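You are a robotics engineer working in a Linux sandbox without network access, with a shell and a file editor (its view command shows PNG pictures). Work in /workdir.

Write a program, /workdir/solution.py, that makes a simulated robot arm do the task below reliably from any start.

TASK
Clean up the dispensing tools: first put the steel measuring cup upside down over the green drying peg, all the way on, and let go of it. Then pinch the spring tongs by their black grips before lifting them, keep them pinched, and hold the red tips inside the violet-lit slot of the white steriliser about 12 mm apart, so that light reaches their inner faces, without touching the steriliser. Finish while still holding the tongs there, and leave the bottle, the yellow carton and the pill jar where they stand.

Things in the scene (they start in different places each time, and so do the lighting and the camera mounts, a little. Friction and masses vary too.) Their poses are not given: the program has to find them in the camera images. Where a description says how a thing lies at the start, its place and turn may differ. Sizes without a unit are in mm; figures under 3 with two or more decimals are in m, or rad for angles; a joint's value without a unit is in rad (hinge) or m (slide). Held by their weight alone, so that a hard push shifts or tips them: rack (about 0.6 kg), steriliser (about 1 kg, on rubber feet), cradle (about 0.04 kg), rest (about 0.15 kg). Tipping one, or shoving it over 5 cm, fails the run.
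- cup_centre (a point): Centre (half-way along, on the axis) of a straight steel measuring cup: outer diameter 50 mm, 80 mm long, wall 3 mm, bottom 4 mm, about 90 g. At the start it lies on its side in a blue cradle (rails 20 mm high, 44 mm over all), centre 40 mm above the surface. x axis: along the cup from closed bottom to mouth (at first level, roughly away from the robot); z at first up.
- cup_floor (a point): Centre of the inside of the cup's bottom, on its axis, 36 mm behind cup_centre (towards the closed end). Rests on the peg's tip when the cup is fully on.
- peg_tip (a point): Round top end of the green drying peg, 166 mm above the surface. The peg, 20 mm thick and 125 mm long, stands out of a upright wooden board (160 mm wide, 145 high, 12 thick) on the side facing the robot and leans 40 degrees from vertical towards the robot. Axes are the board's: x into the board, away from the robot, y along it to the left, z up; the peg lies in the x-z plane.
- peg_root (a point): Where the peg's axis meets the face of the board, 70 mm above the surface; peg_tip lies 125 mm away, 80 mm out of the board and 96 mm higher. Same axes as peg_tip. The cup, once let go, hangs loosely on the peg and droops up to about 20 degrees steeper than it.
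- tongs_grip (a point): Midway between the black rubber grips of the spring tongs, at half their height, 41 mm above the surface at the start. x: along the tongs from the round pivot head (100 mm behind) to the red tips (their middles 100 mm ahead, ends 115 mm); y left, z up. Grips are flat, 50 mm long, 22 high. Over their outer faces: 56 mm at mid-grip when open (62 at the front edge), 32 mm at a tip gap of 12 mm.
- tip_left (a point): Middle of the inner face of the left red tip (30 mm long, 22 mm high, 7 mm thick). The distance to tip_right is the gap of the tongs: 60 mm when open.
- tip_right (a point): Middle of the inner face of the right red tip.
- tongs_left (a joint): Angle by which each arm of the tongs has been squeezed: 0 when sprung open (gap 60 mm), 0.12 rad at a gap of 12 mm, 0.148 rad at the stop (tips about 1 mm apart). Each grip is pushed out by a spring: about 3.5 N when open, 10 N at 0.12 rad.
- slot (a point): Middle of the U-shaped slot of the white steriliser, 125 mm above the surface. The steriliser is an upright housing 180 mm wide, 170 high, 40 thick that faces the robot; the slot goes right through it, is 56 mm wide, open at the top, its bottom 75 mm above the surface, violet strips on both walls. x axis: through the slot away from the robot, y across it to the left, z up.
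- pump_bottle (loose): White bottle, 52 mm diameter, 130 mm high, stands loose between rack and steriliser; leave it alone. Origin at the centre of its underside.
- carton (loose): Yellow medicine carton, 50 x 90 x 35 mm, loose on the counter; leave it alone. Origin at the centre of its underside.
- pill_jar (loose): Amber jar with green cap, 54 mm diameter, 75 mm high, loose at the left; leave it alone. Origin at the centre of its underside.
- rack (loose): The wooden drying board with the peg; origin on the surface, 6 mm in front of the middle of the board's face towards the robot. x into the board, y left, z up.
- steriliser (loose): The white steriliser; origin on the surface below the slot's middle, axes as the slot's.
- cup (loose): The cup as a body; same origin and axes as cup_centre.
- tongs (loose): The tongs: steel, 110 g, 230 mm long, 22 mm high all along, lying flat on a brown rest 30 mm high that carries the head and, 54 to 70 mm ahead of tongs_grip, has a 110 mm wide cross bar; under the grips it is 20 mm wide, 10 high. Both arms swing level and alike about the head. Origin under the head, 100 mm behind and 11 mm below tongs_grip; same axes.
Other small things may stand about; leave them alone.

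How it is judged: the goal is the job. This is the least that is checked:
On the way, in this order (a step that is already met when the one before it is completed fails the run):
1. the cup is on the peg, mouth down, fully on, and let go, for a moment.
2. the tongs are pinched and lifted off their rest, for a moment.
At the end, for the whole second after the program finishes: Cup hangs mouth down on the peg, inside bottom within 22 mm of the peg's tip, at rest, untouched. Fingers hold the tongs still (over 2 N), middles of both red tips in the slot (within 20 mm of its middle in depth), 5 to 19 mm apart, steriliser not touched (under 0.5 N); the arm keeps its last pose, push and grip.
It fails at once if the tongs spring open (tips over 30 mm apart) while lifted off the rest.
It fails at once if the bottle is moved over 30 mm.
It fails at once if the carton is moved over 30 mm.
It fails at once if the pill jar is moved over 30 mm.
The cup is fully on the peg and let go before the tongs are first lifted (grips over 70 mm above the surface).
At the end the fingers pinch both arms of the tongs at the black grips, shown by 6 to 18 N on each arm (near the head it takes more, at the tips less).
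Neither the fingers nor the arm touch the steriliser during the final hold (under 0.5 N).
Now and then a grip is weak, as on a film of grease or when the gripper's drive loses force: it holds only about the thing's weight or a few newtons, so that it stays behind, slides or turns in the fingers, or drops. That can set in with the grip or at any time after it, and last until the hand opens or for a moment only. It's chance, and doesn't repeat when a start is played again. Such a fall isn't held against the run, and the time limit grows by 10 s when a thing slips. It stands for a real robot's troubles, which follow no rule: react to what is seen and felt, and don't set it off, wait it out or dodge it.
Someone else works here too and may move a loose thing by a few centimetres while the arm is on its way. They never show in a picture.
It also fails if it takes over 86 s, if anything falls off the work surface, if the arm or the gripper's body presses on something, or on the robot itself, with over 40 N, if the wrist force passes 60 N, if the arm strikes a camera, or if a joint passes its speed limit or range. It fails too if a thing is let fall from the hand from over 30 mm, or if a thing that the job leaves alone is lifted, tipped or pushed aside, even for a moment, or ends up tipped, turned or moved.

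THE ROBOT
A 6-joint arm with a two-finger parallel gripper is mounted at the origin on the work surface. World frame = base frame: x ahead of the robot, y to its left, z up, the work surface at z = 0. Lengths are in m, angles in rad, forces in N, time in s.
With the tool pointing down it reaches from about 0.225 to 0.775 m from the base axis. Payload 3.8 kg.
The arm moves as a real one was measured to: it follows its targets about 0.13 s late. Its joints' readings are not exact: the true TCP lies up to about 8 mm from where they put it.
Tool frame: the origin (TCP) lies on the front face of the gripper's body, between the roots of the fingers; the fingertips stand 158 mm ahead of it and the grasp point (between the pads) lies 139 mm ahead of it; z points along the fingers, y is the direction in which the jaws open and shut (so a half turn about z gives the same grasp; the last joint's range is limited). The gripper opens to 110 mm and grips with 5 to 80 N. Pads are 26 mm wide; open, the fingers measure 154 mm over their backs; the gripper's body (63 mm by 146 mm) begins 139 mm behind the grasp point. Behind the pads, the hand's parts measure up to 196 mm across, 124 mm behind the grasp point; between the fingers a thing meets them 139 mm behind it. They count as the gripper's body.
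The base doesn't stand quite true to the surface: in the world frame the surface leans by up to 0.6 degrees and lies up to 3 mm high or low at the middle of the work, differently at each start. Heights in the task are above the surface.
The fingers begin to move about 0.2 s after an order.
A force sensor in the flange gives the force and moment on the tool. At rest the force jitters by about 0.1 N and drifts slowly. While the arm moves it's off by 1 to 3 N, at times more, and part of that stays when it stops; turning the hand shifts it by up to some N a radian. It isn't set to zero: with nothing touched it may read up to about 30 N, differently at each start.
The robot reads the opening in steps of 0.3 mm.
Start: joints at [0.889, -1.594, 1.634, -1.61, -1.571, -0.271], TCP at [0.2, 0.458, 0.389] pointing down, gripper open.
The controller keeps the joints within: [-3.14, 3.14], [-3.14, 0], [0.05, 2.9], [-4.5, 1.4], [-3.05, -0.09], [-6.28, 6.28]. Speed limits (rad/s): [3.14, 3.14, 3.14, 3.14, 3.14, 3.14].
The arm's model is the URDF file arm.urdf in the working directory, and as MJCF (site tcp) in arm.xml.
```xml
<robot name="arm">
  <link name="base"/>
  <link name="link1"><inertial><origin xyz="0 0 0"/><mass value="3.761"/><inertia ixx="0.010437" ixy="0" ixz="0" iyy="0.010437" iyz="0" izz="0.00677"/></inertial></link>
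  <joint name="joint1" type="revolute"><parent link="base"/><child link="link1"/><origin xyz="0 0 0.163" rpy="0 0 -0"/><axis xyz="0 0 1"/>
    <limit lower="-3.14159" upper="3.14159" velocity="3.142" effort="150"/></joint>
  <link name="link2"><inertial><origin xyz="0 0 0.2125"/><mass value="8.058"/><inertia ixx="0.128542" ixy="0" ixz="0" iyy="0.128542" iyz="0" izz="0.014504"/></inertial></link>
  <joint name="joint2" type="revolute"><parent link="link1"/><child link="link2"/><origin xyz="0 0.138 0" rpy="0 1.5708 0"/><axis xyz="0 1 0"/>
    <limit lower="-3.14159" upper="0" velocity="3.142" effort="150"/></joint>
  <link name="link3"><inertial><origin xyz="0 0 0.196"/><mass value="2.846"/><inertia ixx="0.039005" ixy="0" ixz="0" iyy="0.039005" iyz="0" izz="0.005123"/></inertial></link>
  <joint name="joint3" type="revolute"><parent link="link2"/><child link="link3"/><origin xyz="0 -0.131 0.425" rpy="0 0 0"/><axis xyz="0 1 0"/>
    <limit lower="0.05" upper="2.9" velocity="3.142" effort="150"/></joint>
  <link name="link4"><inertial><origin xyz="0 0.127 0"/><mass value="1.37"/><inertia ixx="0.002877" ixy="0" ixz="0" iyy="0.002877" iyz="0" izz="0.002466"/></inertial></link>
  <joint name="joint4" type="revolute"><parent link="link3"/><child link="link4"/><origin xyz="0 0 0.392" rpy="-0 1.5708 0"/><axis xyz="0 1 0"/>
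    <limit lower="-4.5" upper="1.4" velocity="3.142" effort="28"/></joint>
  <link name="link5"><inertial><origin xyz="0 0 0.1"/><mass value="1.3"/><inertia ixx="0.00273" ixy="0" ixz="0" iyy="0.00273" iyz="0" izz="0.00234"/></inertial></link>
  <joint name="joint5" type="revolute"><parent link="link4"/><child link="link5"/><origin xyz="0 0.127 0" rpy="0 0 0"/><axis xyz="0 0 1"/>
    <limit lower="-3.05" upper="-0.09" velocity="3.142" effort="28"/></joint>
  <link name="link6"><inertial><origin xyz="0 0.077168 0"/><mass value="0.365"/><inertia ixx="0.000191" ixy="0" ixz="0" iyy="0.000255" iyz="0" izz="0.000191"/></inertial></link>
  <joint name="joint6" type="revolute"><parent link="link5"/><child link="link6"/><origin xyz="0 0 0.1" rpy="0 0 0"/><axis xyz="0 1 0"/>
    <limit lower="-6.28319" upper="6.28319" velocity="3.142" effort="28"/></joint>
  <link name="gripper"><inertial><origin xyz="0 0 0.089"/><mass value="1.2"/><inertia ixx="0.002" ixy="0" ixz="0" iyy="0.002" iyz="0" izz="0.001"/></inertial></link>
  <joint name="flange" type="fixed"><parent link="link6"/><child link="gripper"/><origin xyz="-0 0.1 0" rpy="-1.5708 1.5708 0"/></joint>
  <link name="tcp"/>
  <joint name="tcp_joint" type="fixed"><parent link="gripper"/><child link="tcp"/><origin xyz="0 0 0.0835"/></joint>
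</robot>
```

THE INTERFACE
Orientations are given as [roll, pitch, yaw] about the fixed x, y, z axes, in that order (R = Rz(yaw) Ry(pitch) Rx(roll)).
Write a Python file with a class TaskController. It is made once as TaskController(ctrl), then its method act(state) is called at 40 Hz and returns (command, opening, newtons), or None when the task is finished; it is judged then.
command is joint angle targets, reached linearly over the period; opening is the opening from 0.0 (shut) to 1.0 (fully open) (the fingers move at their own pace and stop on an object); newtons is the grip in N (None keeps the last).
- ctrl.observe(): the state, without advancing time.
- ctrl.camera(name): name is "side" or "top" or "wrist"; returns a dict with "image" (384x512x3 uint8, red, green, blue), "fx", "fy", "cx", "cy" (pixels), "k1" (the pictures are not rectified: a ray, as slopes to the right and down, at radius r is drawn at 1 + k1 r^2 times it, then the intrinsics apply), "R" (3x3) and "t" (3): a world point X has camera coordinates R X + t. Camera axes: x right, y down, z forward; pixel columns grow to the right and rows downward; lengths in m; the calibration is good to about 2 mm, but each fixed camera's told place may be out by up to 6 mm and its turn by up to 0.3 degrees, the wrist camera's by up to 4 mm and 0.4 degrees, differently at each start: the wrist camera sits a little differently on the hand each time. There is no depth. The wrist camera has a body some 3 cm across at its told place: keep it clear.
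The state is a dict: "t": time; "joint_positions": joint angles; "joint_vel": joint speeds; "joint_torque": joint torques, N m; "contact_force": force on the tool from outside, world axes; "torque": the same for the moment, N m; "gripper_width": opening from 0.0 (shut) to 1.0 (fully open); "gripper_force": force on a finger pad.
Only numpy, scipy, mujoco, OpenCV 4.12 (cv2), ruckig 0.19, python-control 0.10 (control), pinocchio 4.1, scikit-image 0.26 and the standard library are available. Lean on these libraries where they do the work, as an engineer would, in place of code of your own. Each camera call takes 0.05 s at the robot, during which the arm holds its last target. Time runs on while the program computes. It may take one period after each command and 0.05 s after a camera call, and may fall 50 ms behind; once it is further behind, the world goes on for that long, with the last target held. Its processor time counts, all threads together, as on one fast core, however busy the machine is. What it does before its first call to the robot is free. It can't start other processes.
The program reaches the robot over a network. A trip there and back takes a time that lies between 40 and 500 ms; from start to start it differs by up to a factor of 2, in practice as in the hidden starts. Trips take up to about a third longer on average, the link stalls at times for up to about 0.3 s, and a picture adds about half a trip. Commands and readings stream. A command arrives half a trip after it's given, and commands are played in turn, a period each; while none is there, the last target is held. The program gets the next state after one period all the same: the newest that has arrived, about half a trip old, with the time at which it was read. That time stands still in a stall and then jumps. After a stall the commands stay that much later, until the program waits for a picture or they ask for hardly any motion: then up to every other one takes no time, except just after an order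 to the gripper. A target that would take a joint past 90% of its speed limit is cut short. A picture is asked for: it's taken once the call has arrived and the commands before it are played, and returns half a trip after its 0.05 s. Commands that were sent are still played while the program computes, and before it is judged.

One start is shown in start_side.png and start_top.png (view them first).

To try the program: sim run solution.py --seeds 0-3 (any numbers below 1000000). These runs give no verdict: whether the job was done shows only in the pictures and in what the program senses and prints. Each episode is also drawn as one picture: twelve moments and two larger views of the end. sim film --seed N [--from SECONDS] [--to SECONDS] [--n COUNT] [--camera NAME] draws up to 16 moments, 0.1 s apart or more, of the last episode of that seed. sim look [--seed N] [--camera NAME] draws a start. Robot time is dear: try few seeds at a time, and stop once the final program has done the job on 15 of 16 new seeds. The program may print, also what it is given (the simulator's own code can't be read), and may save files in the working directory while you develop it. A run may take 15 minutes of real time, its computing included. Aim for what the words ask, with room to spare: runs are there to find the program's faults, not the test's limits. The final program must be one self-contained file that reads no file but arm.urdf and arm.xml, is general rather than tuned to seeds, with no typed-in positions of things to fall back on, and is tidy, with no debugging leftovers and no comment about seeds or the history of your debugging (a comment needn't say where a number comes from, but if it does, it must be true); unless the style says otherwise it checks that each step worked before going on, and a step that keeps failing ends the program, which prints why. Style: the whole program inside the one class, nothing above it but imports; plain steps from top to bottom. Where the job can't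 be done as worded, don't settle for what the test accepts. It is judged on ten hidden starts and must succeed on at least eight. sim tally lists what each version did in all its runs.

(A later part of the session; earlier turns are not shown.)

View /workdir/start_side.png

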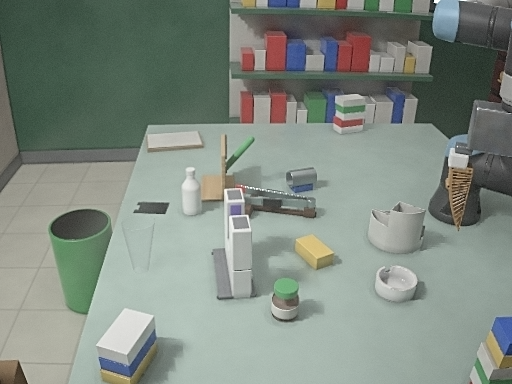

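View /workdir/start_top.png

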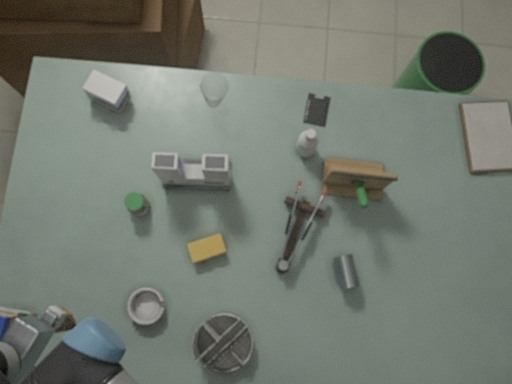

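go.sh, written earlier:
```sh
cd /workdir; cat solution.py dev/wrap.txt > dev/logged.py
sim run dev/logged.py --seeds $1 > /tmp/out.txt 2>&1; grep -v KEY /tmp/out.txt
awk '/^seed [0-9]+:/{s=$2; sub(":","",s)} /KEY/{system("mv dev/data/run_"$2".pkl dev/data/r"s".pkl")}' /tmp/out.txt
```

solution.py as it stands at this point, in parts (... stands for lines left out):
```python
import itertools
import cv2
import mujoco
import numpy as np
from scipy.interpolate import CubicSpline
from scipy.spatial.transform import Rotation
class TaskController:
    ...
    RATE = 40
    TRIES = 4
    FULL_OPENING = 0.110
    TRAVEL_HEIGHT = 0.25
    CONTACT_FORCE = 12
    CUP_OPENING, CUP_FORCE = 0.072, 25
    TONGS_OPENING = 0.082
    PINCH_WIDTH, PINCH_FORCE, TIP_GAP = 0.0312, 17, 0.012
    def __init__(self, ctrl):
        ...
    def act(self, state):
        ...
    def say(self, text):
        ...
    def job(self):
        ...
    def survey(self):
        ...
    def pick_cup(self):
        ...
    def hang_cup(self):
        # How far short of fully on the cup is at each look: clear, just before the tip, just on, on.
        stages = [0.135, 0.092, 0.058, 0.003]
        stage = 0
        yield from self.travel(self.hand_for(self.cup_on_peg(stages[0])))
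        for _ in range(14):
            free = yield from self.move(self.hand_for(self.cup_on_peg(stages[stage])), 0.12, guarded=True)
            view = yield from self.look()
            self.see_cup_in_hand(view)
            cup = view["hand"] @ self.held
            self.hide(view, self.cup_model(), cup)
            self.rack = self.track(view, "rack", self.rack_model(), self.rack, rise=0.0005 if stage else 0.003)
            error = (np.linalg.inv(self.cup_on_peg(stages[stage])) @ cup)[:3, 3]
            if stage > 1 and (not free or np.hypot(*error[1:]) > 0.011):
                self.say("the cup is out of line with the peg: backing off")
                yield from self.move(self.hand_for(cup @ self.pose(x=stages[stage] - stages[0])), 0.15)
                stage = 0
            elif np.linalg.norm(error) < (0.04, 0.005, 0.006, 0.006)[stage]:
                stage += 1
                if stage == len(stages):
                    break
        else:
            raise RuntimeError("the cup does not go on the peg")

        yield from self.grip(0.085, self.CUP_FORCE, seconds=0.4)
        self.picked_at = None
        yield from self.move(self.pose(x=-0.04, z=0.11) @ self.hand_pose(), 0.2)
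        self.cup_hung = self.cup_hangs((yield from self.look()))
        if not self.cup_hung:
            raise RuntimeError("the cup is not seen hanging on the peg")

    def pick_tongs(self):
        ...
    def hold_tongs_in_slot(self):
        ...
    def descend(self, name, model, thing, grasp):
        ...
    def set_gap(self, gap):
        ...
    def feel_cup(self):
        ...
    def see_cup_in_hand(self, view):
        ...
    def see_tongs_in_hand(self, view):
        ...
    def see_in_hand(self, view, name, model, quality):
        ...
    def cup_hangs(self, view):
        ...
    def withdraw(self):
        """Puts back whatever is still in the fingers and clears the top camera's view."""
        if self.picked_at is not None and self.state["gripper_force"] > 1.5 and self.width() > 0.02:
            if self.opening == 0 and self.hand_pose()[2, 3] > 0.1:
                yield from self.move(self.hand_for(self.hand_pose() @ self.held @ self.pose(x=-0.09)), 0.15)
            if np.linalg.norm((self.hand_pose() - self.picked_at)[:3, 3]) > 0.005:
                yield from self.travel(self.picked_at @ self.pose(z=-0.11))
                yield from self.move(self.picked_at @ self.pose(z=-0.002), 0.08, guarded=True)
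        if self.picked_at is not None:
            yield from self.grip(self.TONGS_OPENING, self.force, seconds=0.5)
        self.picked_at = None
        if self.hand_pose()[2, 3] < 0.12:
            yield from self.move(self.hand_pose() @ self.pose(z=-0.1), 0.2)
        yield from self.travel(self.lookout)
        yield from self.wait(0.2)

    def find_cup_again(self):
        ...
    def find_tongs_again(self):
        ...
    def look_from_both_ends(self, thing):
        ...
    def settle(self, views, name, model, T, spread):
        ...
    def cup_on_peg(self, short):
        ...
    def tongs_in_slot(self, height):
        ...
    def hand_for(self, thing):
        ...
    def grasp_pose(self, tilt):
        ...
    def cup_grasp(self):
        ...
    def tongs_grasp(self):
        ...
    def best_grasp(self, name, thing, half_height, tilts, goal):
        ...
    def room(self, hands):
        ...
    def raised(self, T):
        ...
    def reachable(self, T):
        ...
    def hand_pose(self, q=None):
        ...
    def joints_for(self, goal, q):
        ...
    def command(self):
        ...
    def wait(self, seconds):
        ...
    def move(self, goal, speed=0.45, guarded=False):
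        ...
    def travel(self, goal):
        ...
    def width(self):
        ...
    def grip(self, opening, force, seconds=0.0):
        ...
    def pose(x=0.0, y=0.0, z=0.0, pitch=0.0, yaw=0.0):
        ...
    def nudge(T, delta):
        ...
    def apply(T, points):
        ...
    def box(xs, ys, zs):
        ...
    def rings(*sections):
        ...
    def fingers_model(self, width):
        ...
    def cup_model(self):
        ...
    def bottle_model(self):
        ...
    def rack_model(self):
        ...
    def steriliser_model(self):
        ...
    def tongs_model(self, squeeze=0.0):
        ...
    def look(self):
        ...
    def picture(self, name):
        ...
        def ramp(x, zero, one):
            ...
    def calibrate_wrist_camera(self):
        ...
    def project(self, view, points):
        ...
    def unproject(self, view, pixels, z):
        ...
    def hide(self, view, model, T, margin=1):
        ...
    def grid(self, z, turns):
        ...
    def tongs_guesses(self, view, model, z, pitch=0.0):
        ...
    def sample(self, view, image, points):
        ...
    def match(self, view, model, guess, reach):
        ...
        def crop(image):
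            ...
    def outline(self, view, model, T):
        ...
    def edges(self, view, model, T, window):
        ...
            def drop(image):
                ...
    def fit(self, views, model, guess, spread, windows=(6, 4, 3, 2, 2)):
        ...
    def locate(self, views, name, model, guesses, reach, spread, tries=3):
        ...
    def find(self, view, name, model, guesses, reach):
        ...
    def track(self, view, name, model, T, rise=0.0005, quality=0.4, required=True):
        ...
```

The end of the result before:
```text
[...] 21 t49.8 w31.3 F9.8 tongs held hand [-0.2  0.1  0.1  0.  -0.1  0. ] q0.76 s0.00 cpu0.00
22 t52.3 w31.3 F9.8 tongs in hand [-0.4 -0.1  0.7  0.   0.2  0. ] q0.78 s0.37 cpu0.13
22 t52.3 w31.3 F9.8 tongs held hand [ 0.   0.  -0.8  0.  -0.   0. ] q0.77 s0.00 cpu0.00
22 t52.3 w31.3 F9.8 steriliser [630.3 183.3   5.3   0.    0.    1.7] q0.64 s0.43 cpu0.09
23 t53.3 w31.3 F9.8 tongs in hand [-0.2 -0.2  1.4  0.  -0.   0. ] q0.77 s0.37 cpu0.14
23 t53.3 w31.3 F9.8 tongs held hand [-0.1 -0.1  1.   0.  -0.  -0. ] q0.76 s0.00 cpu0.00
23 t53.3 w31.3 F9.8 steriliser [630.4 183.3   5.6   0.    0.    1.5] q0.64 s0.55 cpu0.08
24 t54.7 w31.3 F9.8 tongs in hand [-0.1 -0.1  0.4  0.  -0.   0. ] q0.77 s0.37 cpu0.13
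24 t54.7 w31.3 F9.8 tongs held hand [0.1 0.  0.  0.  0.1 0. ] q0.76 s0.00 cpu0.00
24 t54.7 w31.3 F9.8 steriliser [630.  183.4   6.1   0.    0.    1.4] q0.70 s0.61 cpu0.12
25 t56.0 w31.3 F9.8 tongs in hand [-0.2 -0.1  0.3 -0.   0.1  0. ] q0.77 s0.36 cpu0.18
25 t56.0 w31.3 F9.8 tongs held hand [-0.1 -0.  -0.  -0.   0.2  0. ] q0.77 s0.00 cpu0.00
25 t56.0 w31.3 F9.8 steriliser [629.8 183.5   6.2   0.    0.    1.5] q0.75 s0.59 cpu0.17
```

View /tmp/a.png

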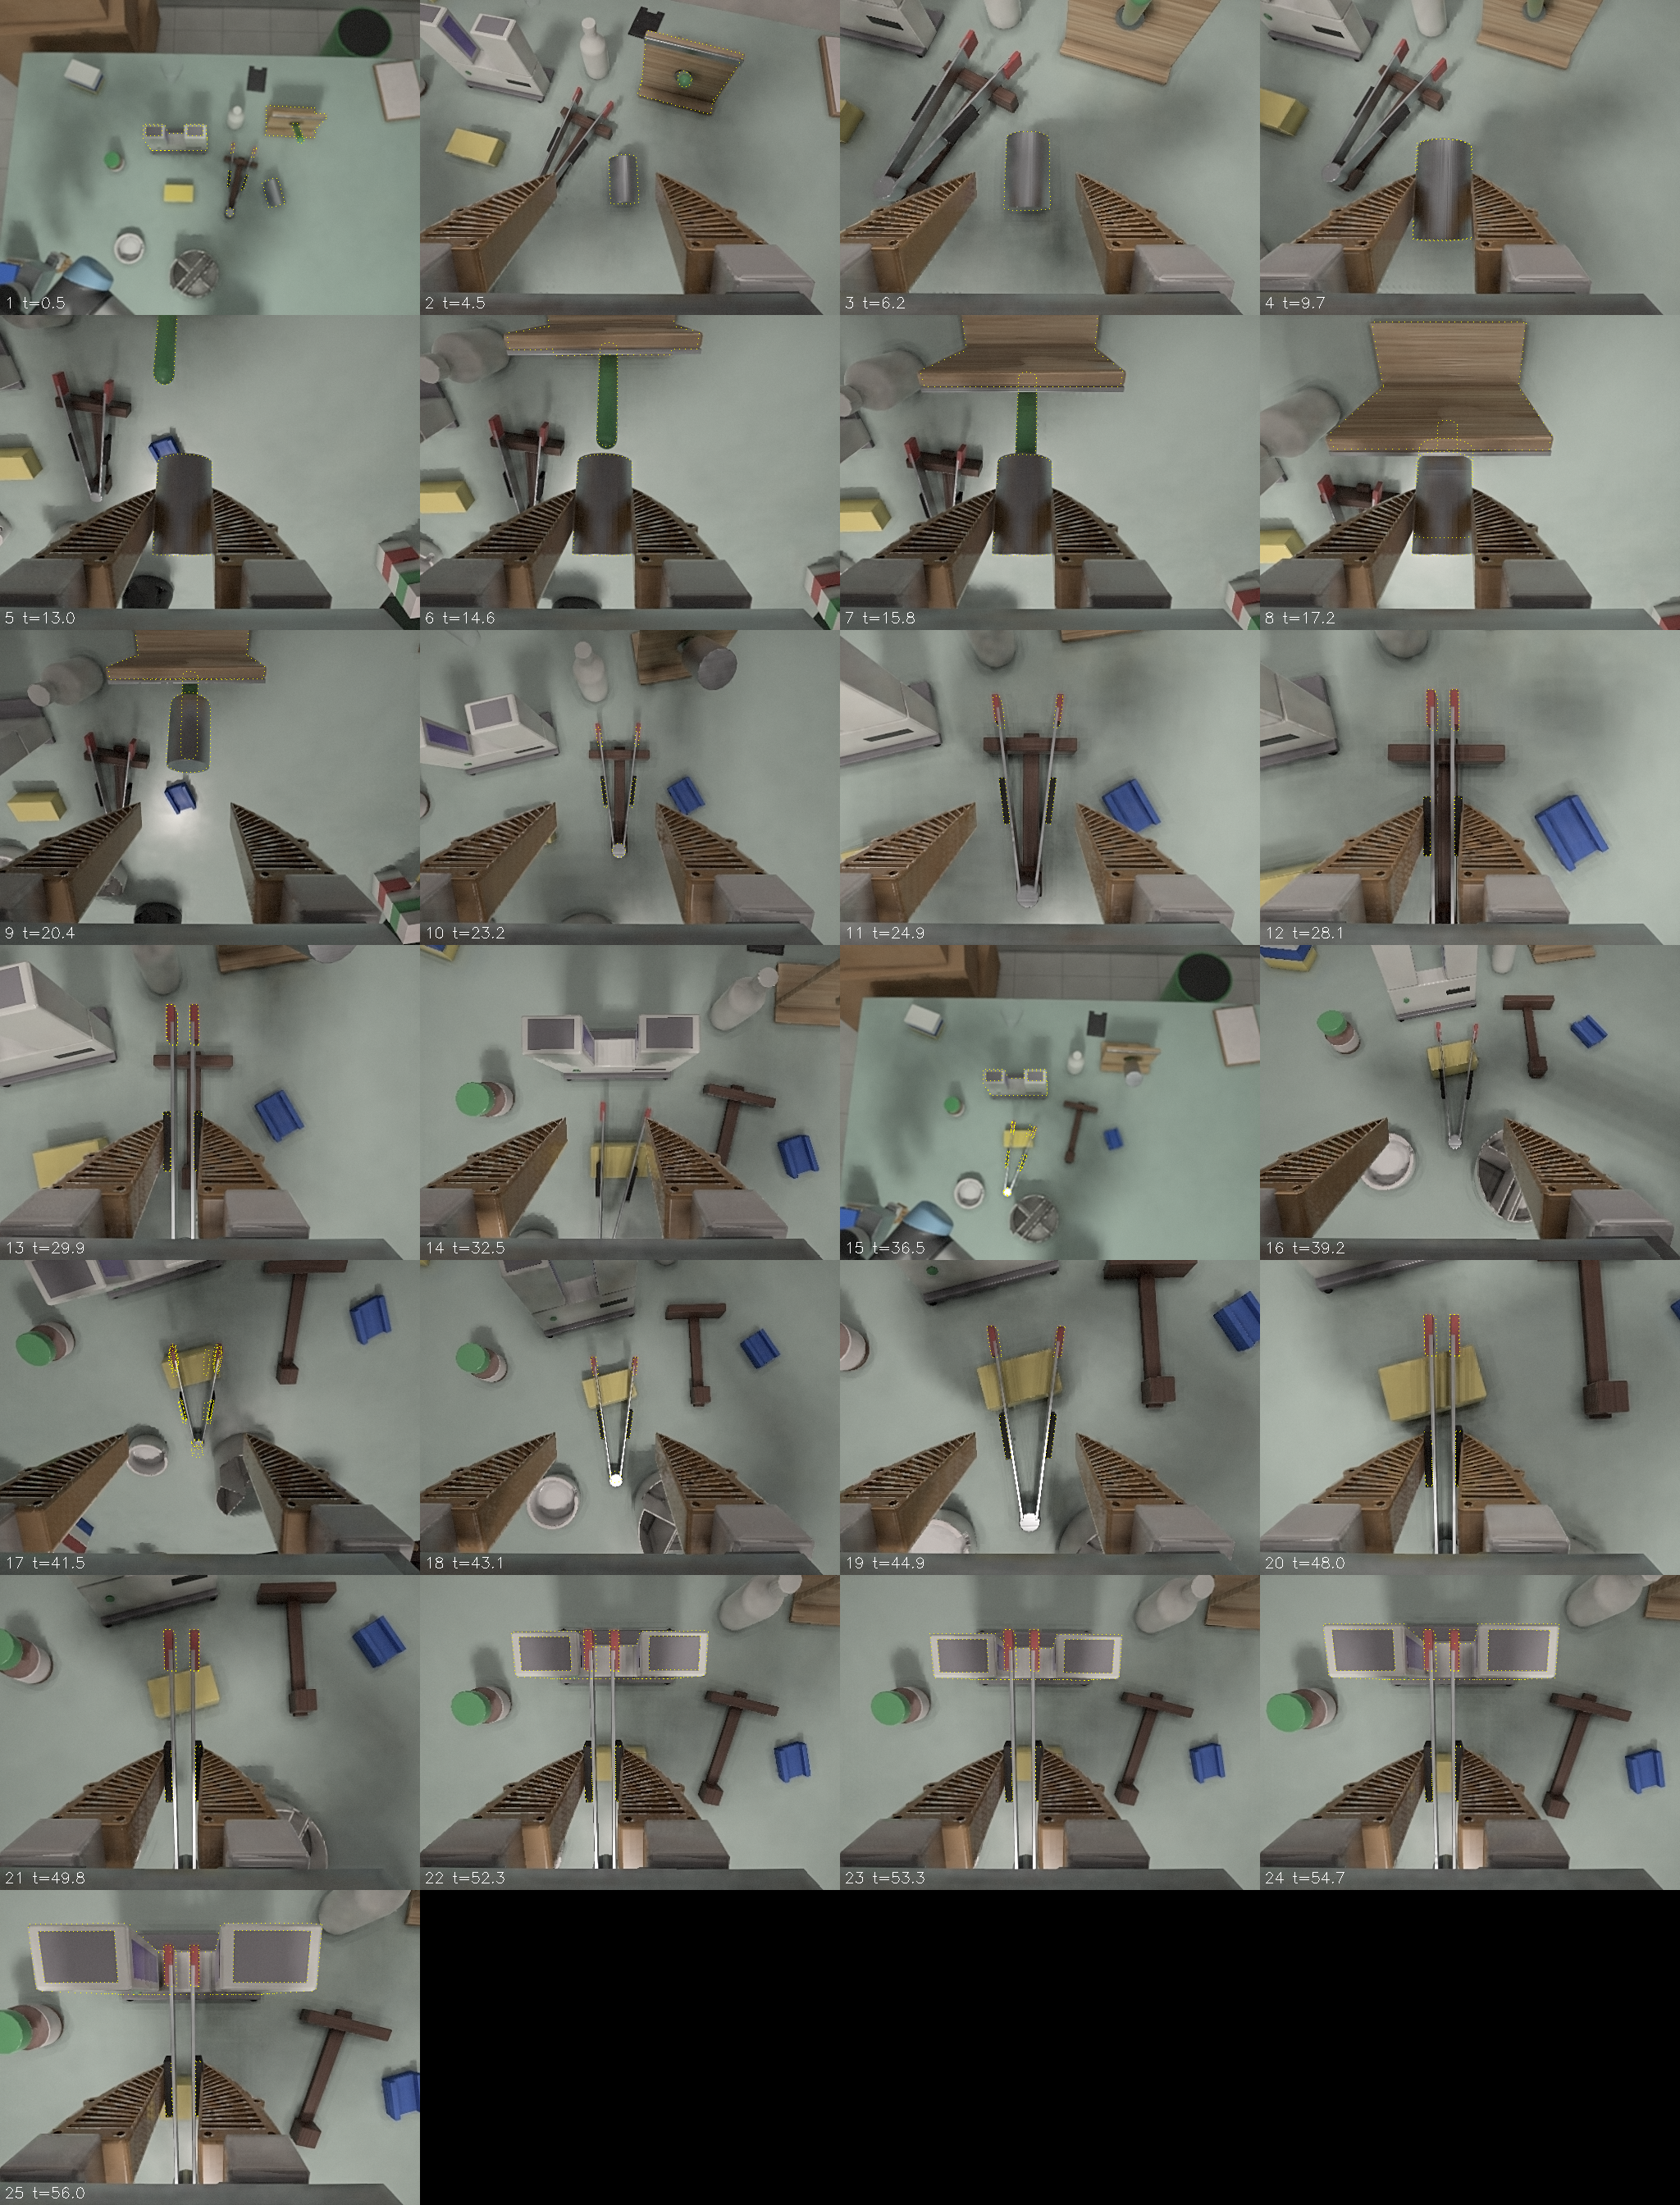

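```bash
cd /workdir; python - <<'E'
s=open('solution.py').read()
def rep(a,b):
    global s
    assert a in s,a
    s=s.replace(a,b)
rep('(0.04, 0.005, 0.006, 0.006)','(0.015, 0.005, 0.006, 0.006)')
rep('''self.width() > 0.02:
            if self.opening == 0 and self.hand_pose()[2, 3] > 0.1:
''','''self.width() > 0.026:
            if not self.cup_hung and np.linalg.norm((self.hand_pose() - self.cup_on_peg(0))[:3, 3]) < 0.1:
''')
open('solution.py','w').write(s)
w=open('dev/wrap.txt').read()
w=w.replace("        b=s.held\n","        b=s.held\n        s.n=getattr(s,'n',0)+1\n        if DROP and DROP[0]=='fail' and s.n in DROP[4]: raise RuntimeError('forced failure')\n")
open('dev/wrap.txt','w').write(w)
E
bash dev/go.sh 15 "('cup',3.0,70,0.4)"; bash dev/go.sh 19 "('tongs',7.4,75,0.4)"; bash dev/go.sh 20 "('fail',0,0,0,(4,12))"
```

```text
seed 15: ran (58.38 s, 4.18 s of it while the program computed)
  peaks (forces smoothed over 0.04 s; joint_speed as a share of its limit): {'wrist_N': 3.07, 'joint_speed': 0.5}
  printed:
     13.8 s  the cup is not in the fingers
     41.6 s  the cup hangs on the peg
     56.6 s  tips 12.1 mm apart, pinched with 9.6 N, [0.3 0.4 2.2] mm from the slot's middle
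     56.6 s  done
seed 15 drawn, picture: /workdir/pics/film_61_15.png
1 run
seed 19: ran (69.26 s, 5.17 s of it while the program computed)
  peaks (forces smoothed over 0.04 s; joint_speed as a share of its limit): {'wrist_N': 3.73, 'joint_speed': 0.48}
  printed:
     19.8 s  the cup hangs on the peg
     34.9 s  the tongs are not pinched
     46.4 s  the fallen tongs cannot be made out
     57.0 s  the fallen tongs cannot be made out
     67.7 s  the fallen tongs cannot be made out
     67.7 s  giving up: the tongs could not be held in the slot
seed 19 drawn, picture: /workdir/pics/film_62_19.png
1 run
seed 20: stopped at 86.00 s: out of time (86.0 s, 4.19 s of it while the program computed)
  peaks (forces smoothed over 0.04 s; joint_speed as a share of its limit): {'wrist_N': 4.06, 'joint_speed': 0.45}; upsets: ['rack was moved 26 mm at 11.0 s']
  printed:
     14.9 s  forced failure
     48.0 s  the cup hangs on the peg
     59.7 s  forced failure
seed 20 drawn, picture: /workdir/pics/film_63_20.png
1 run
```

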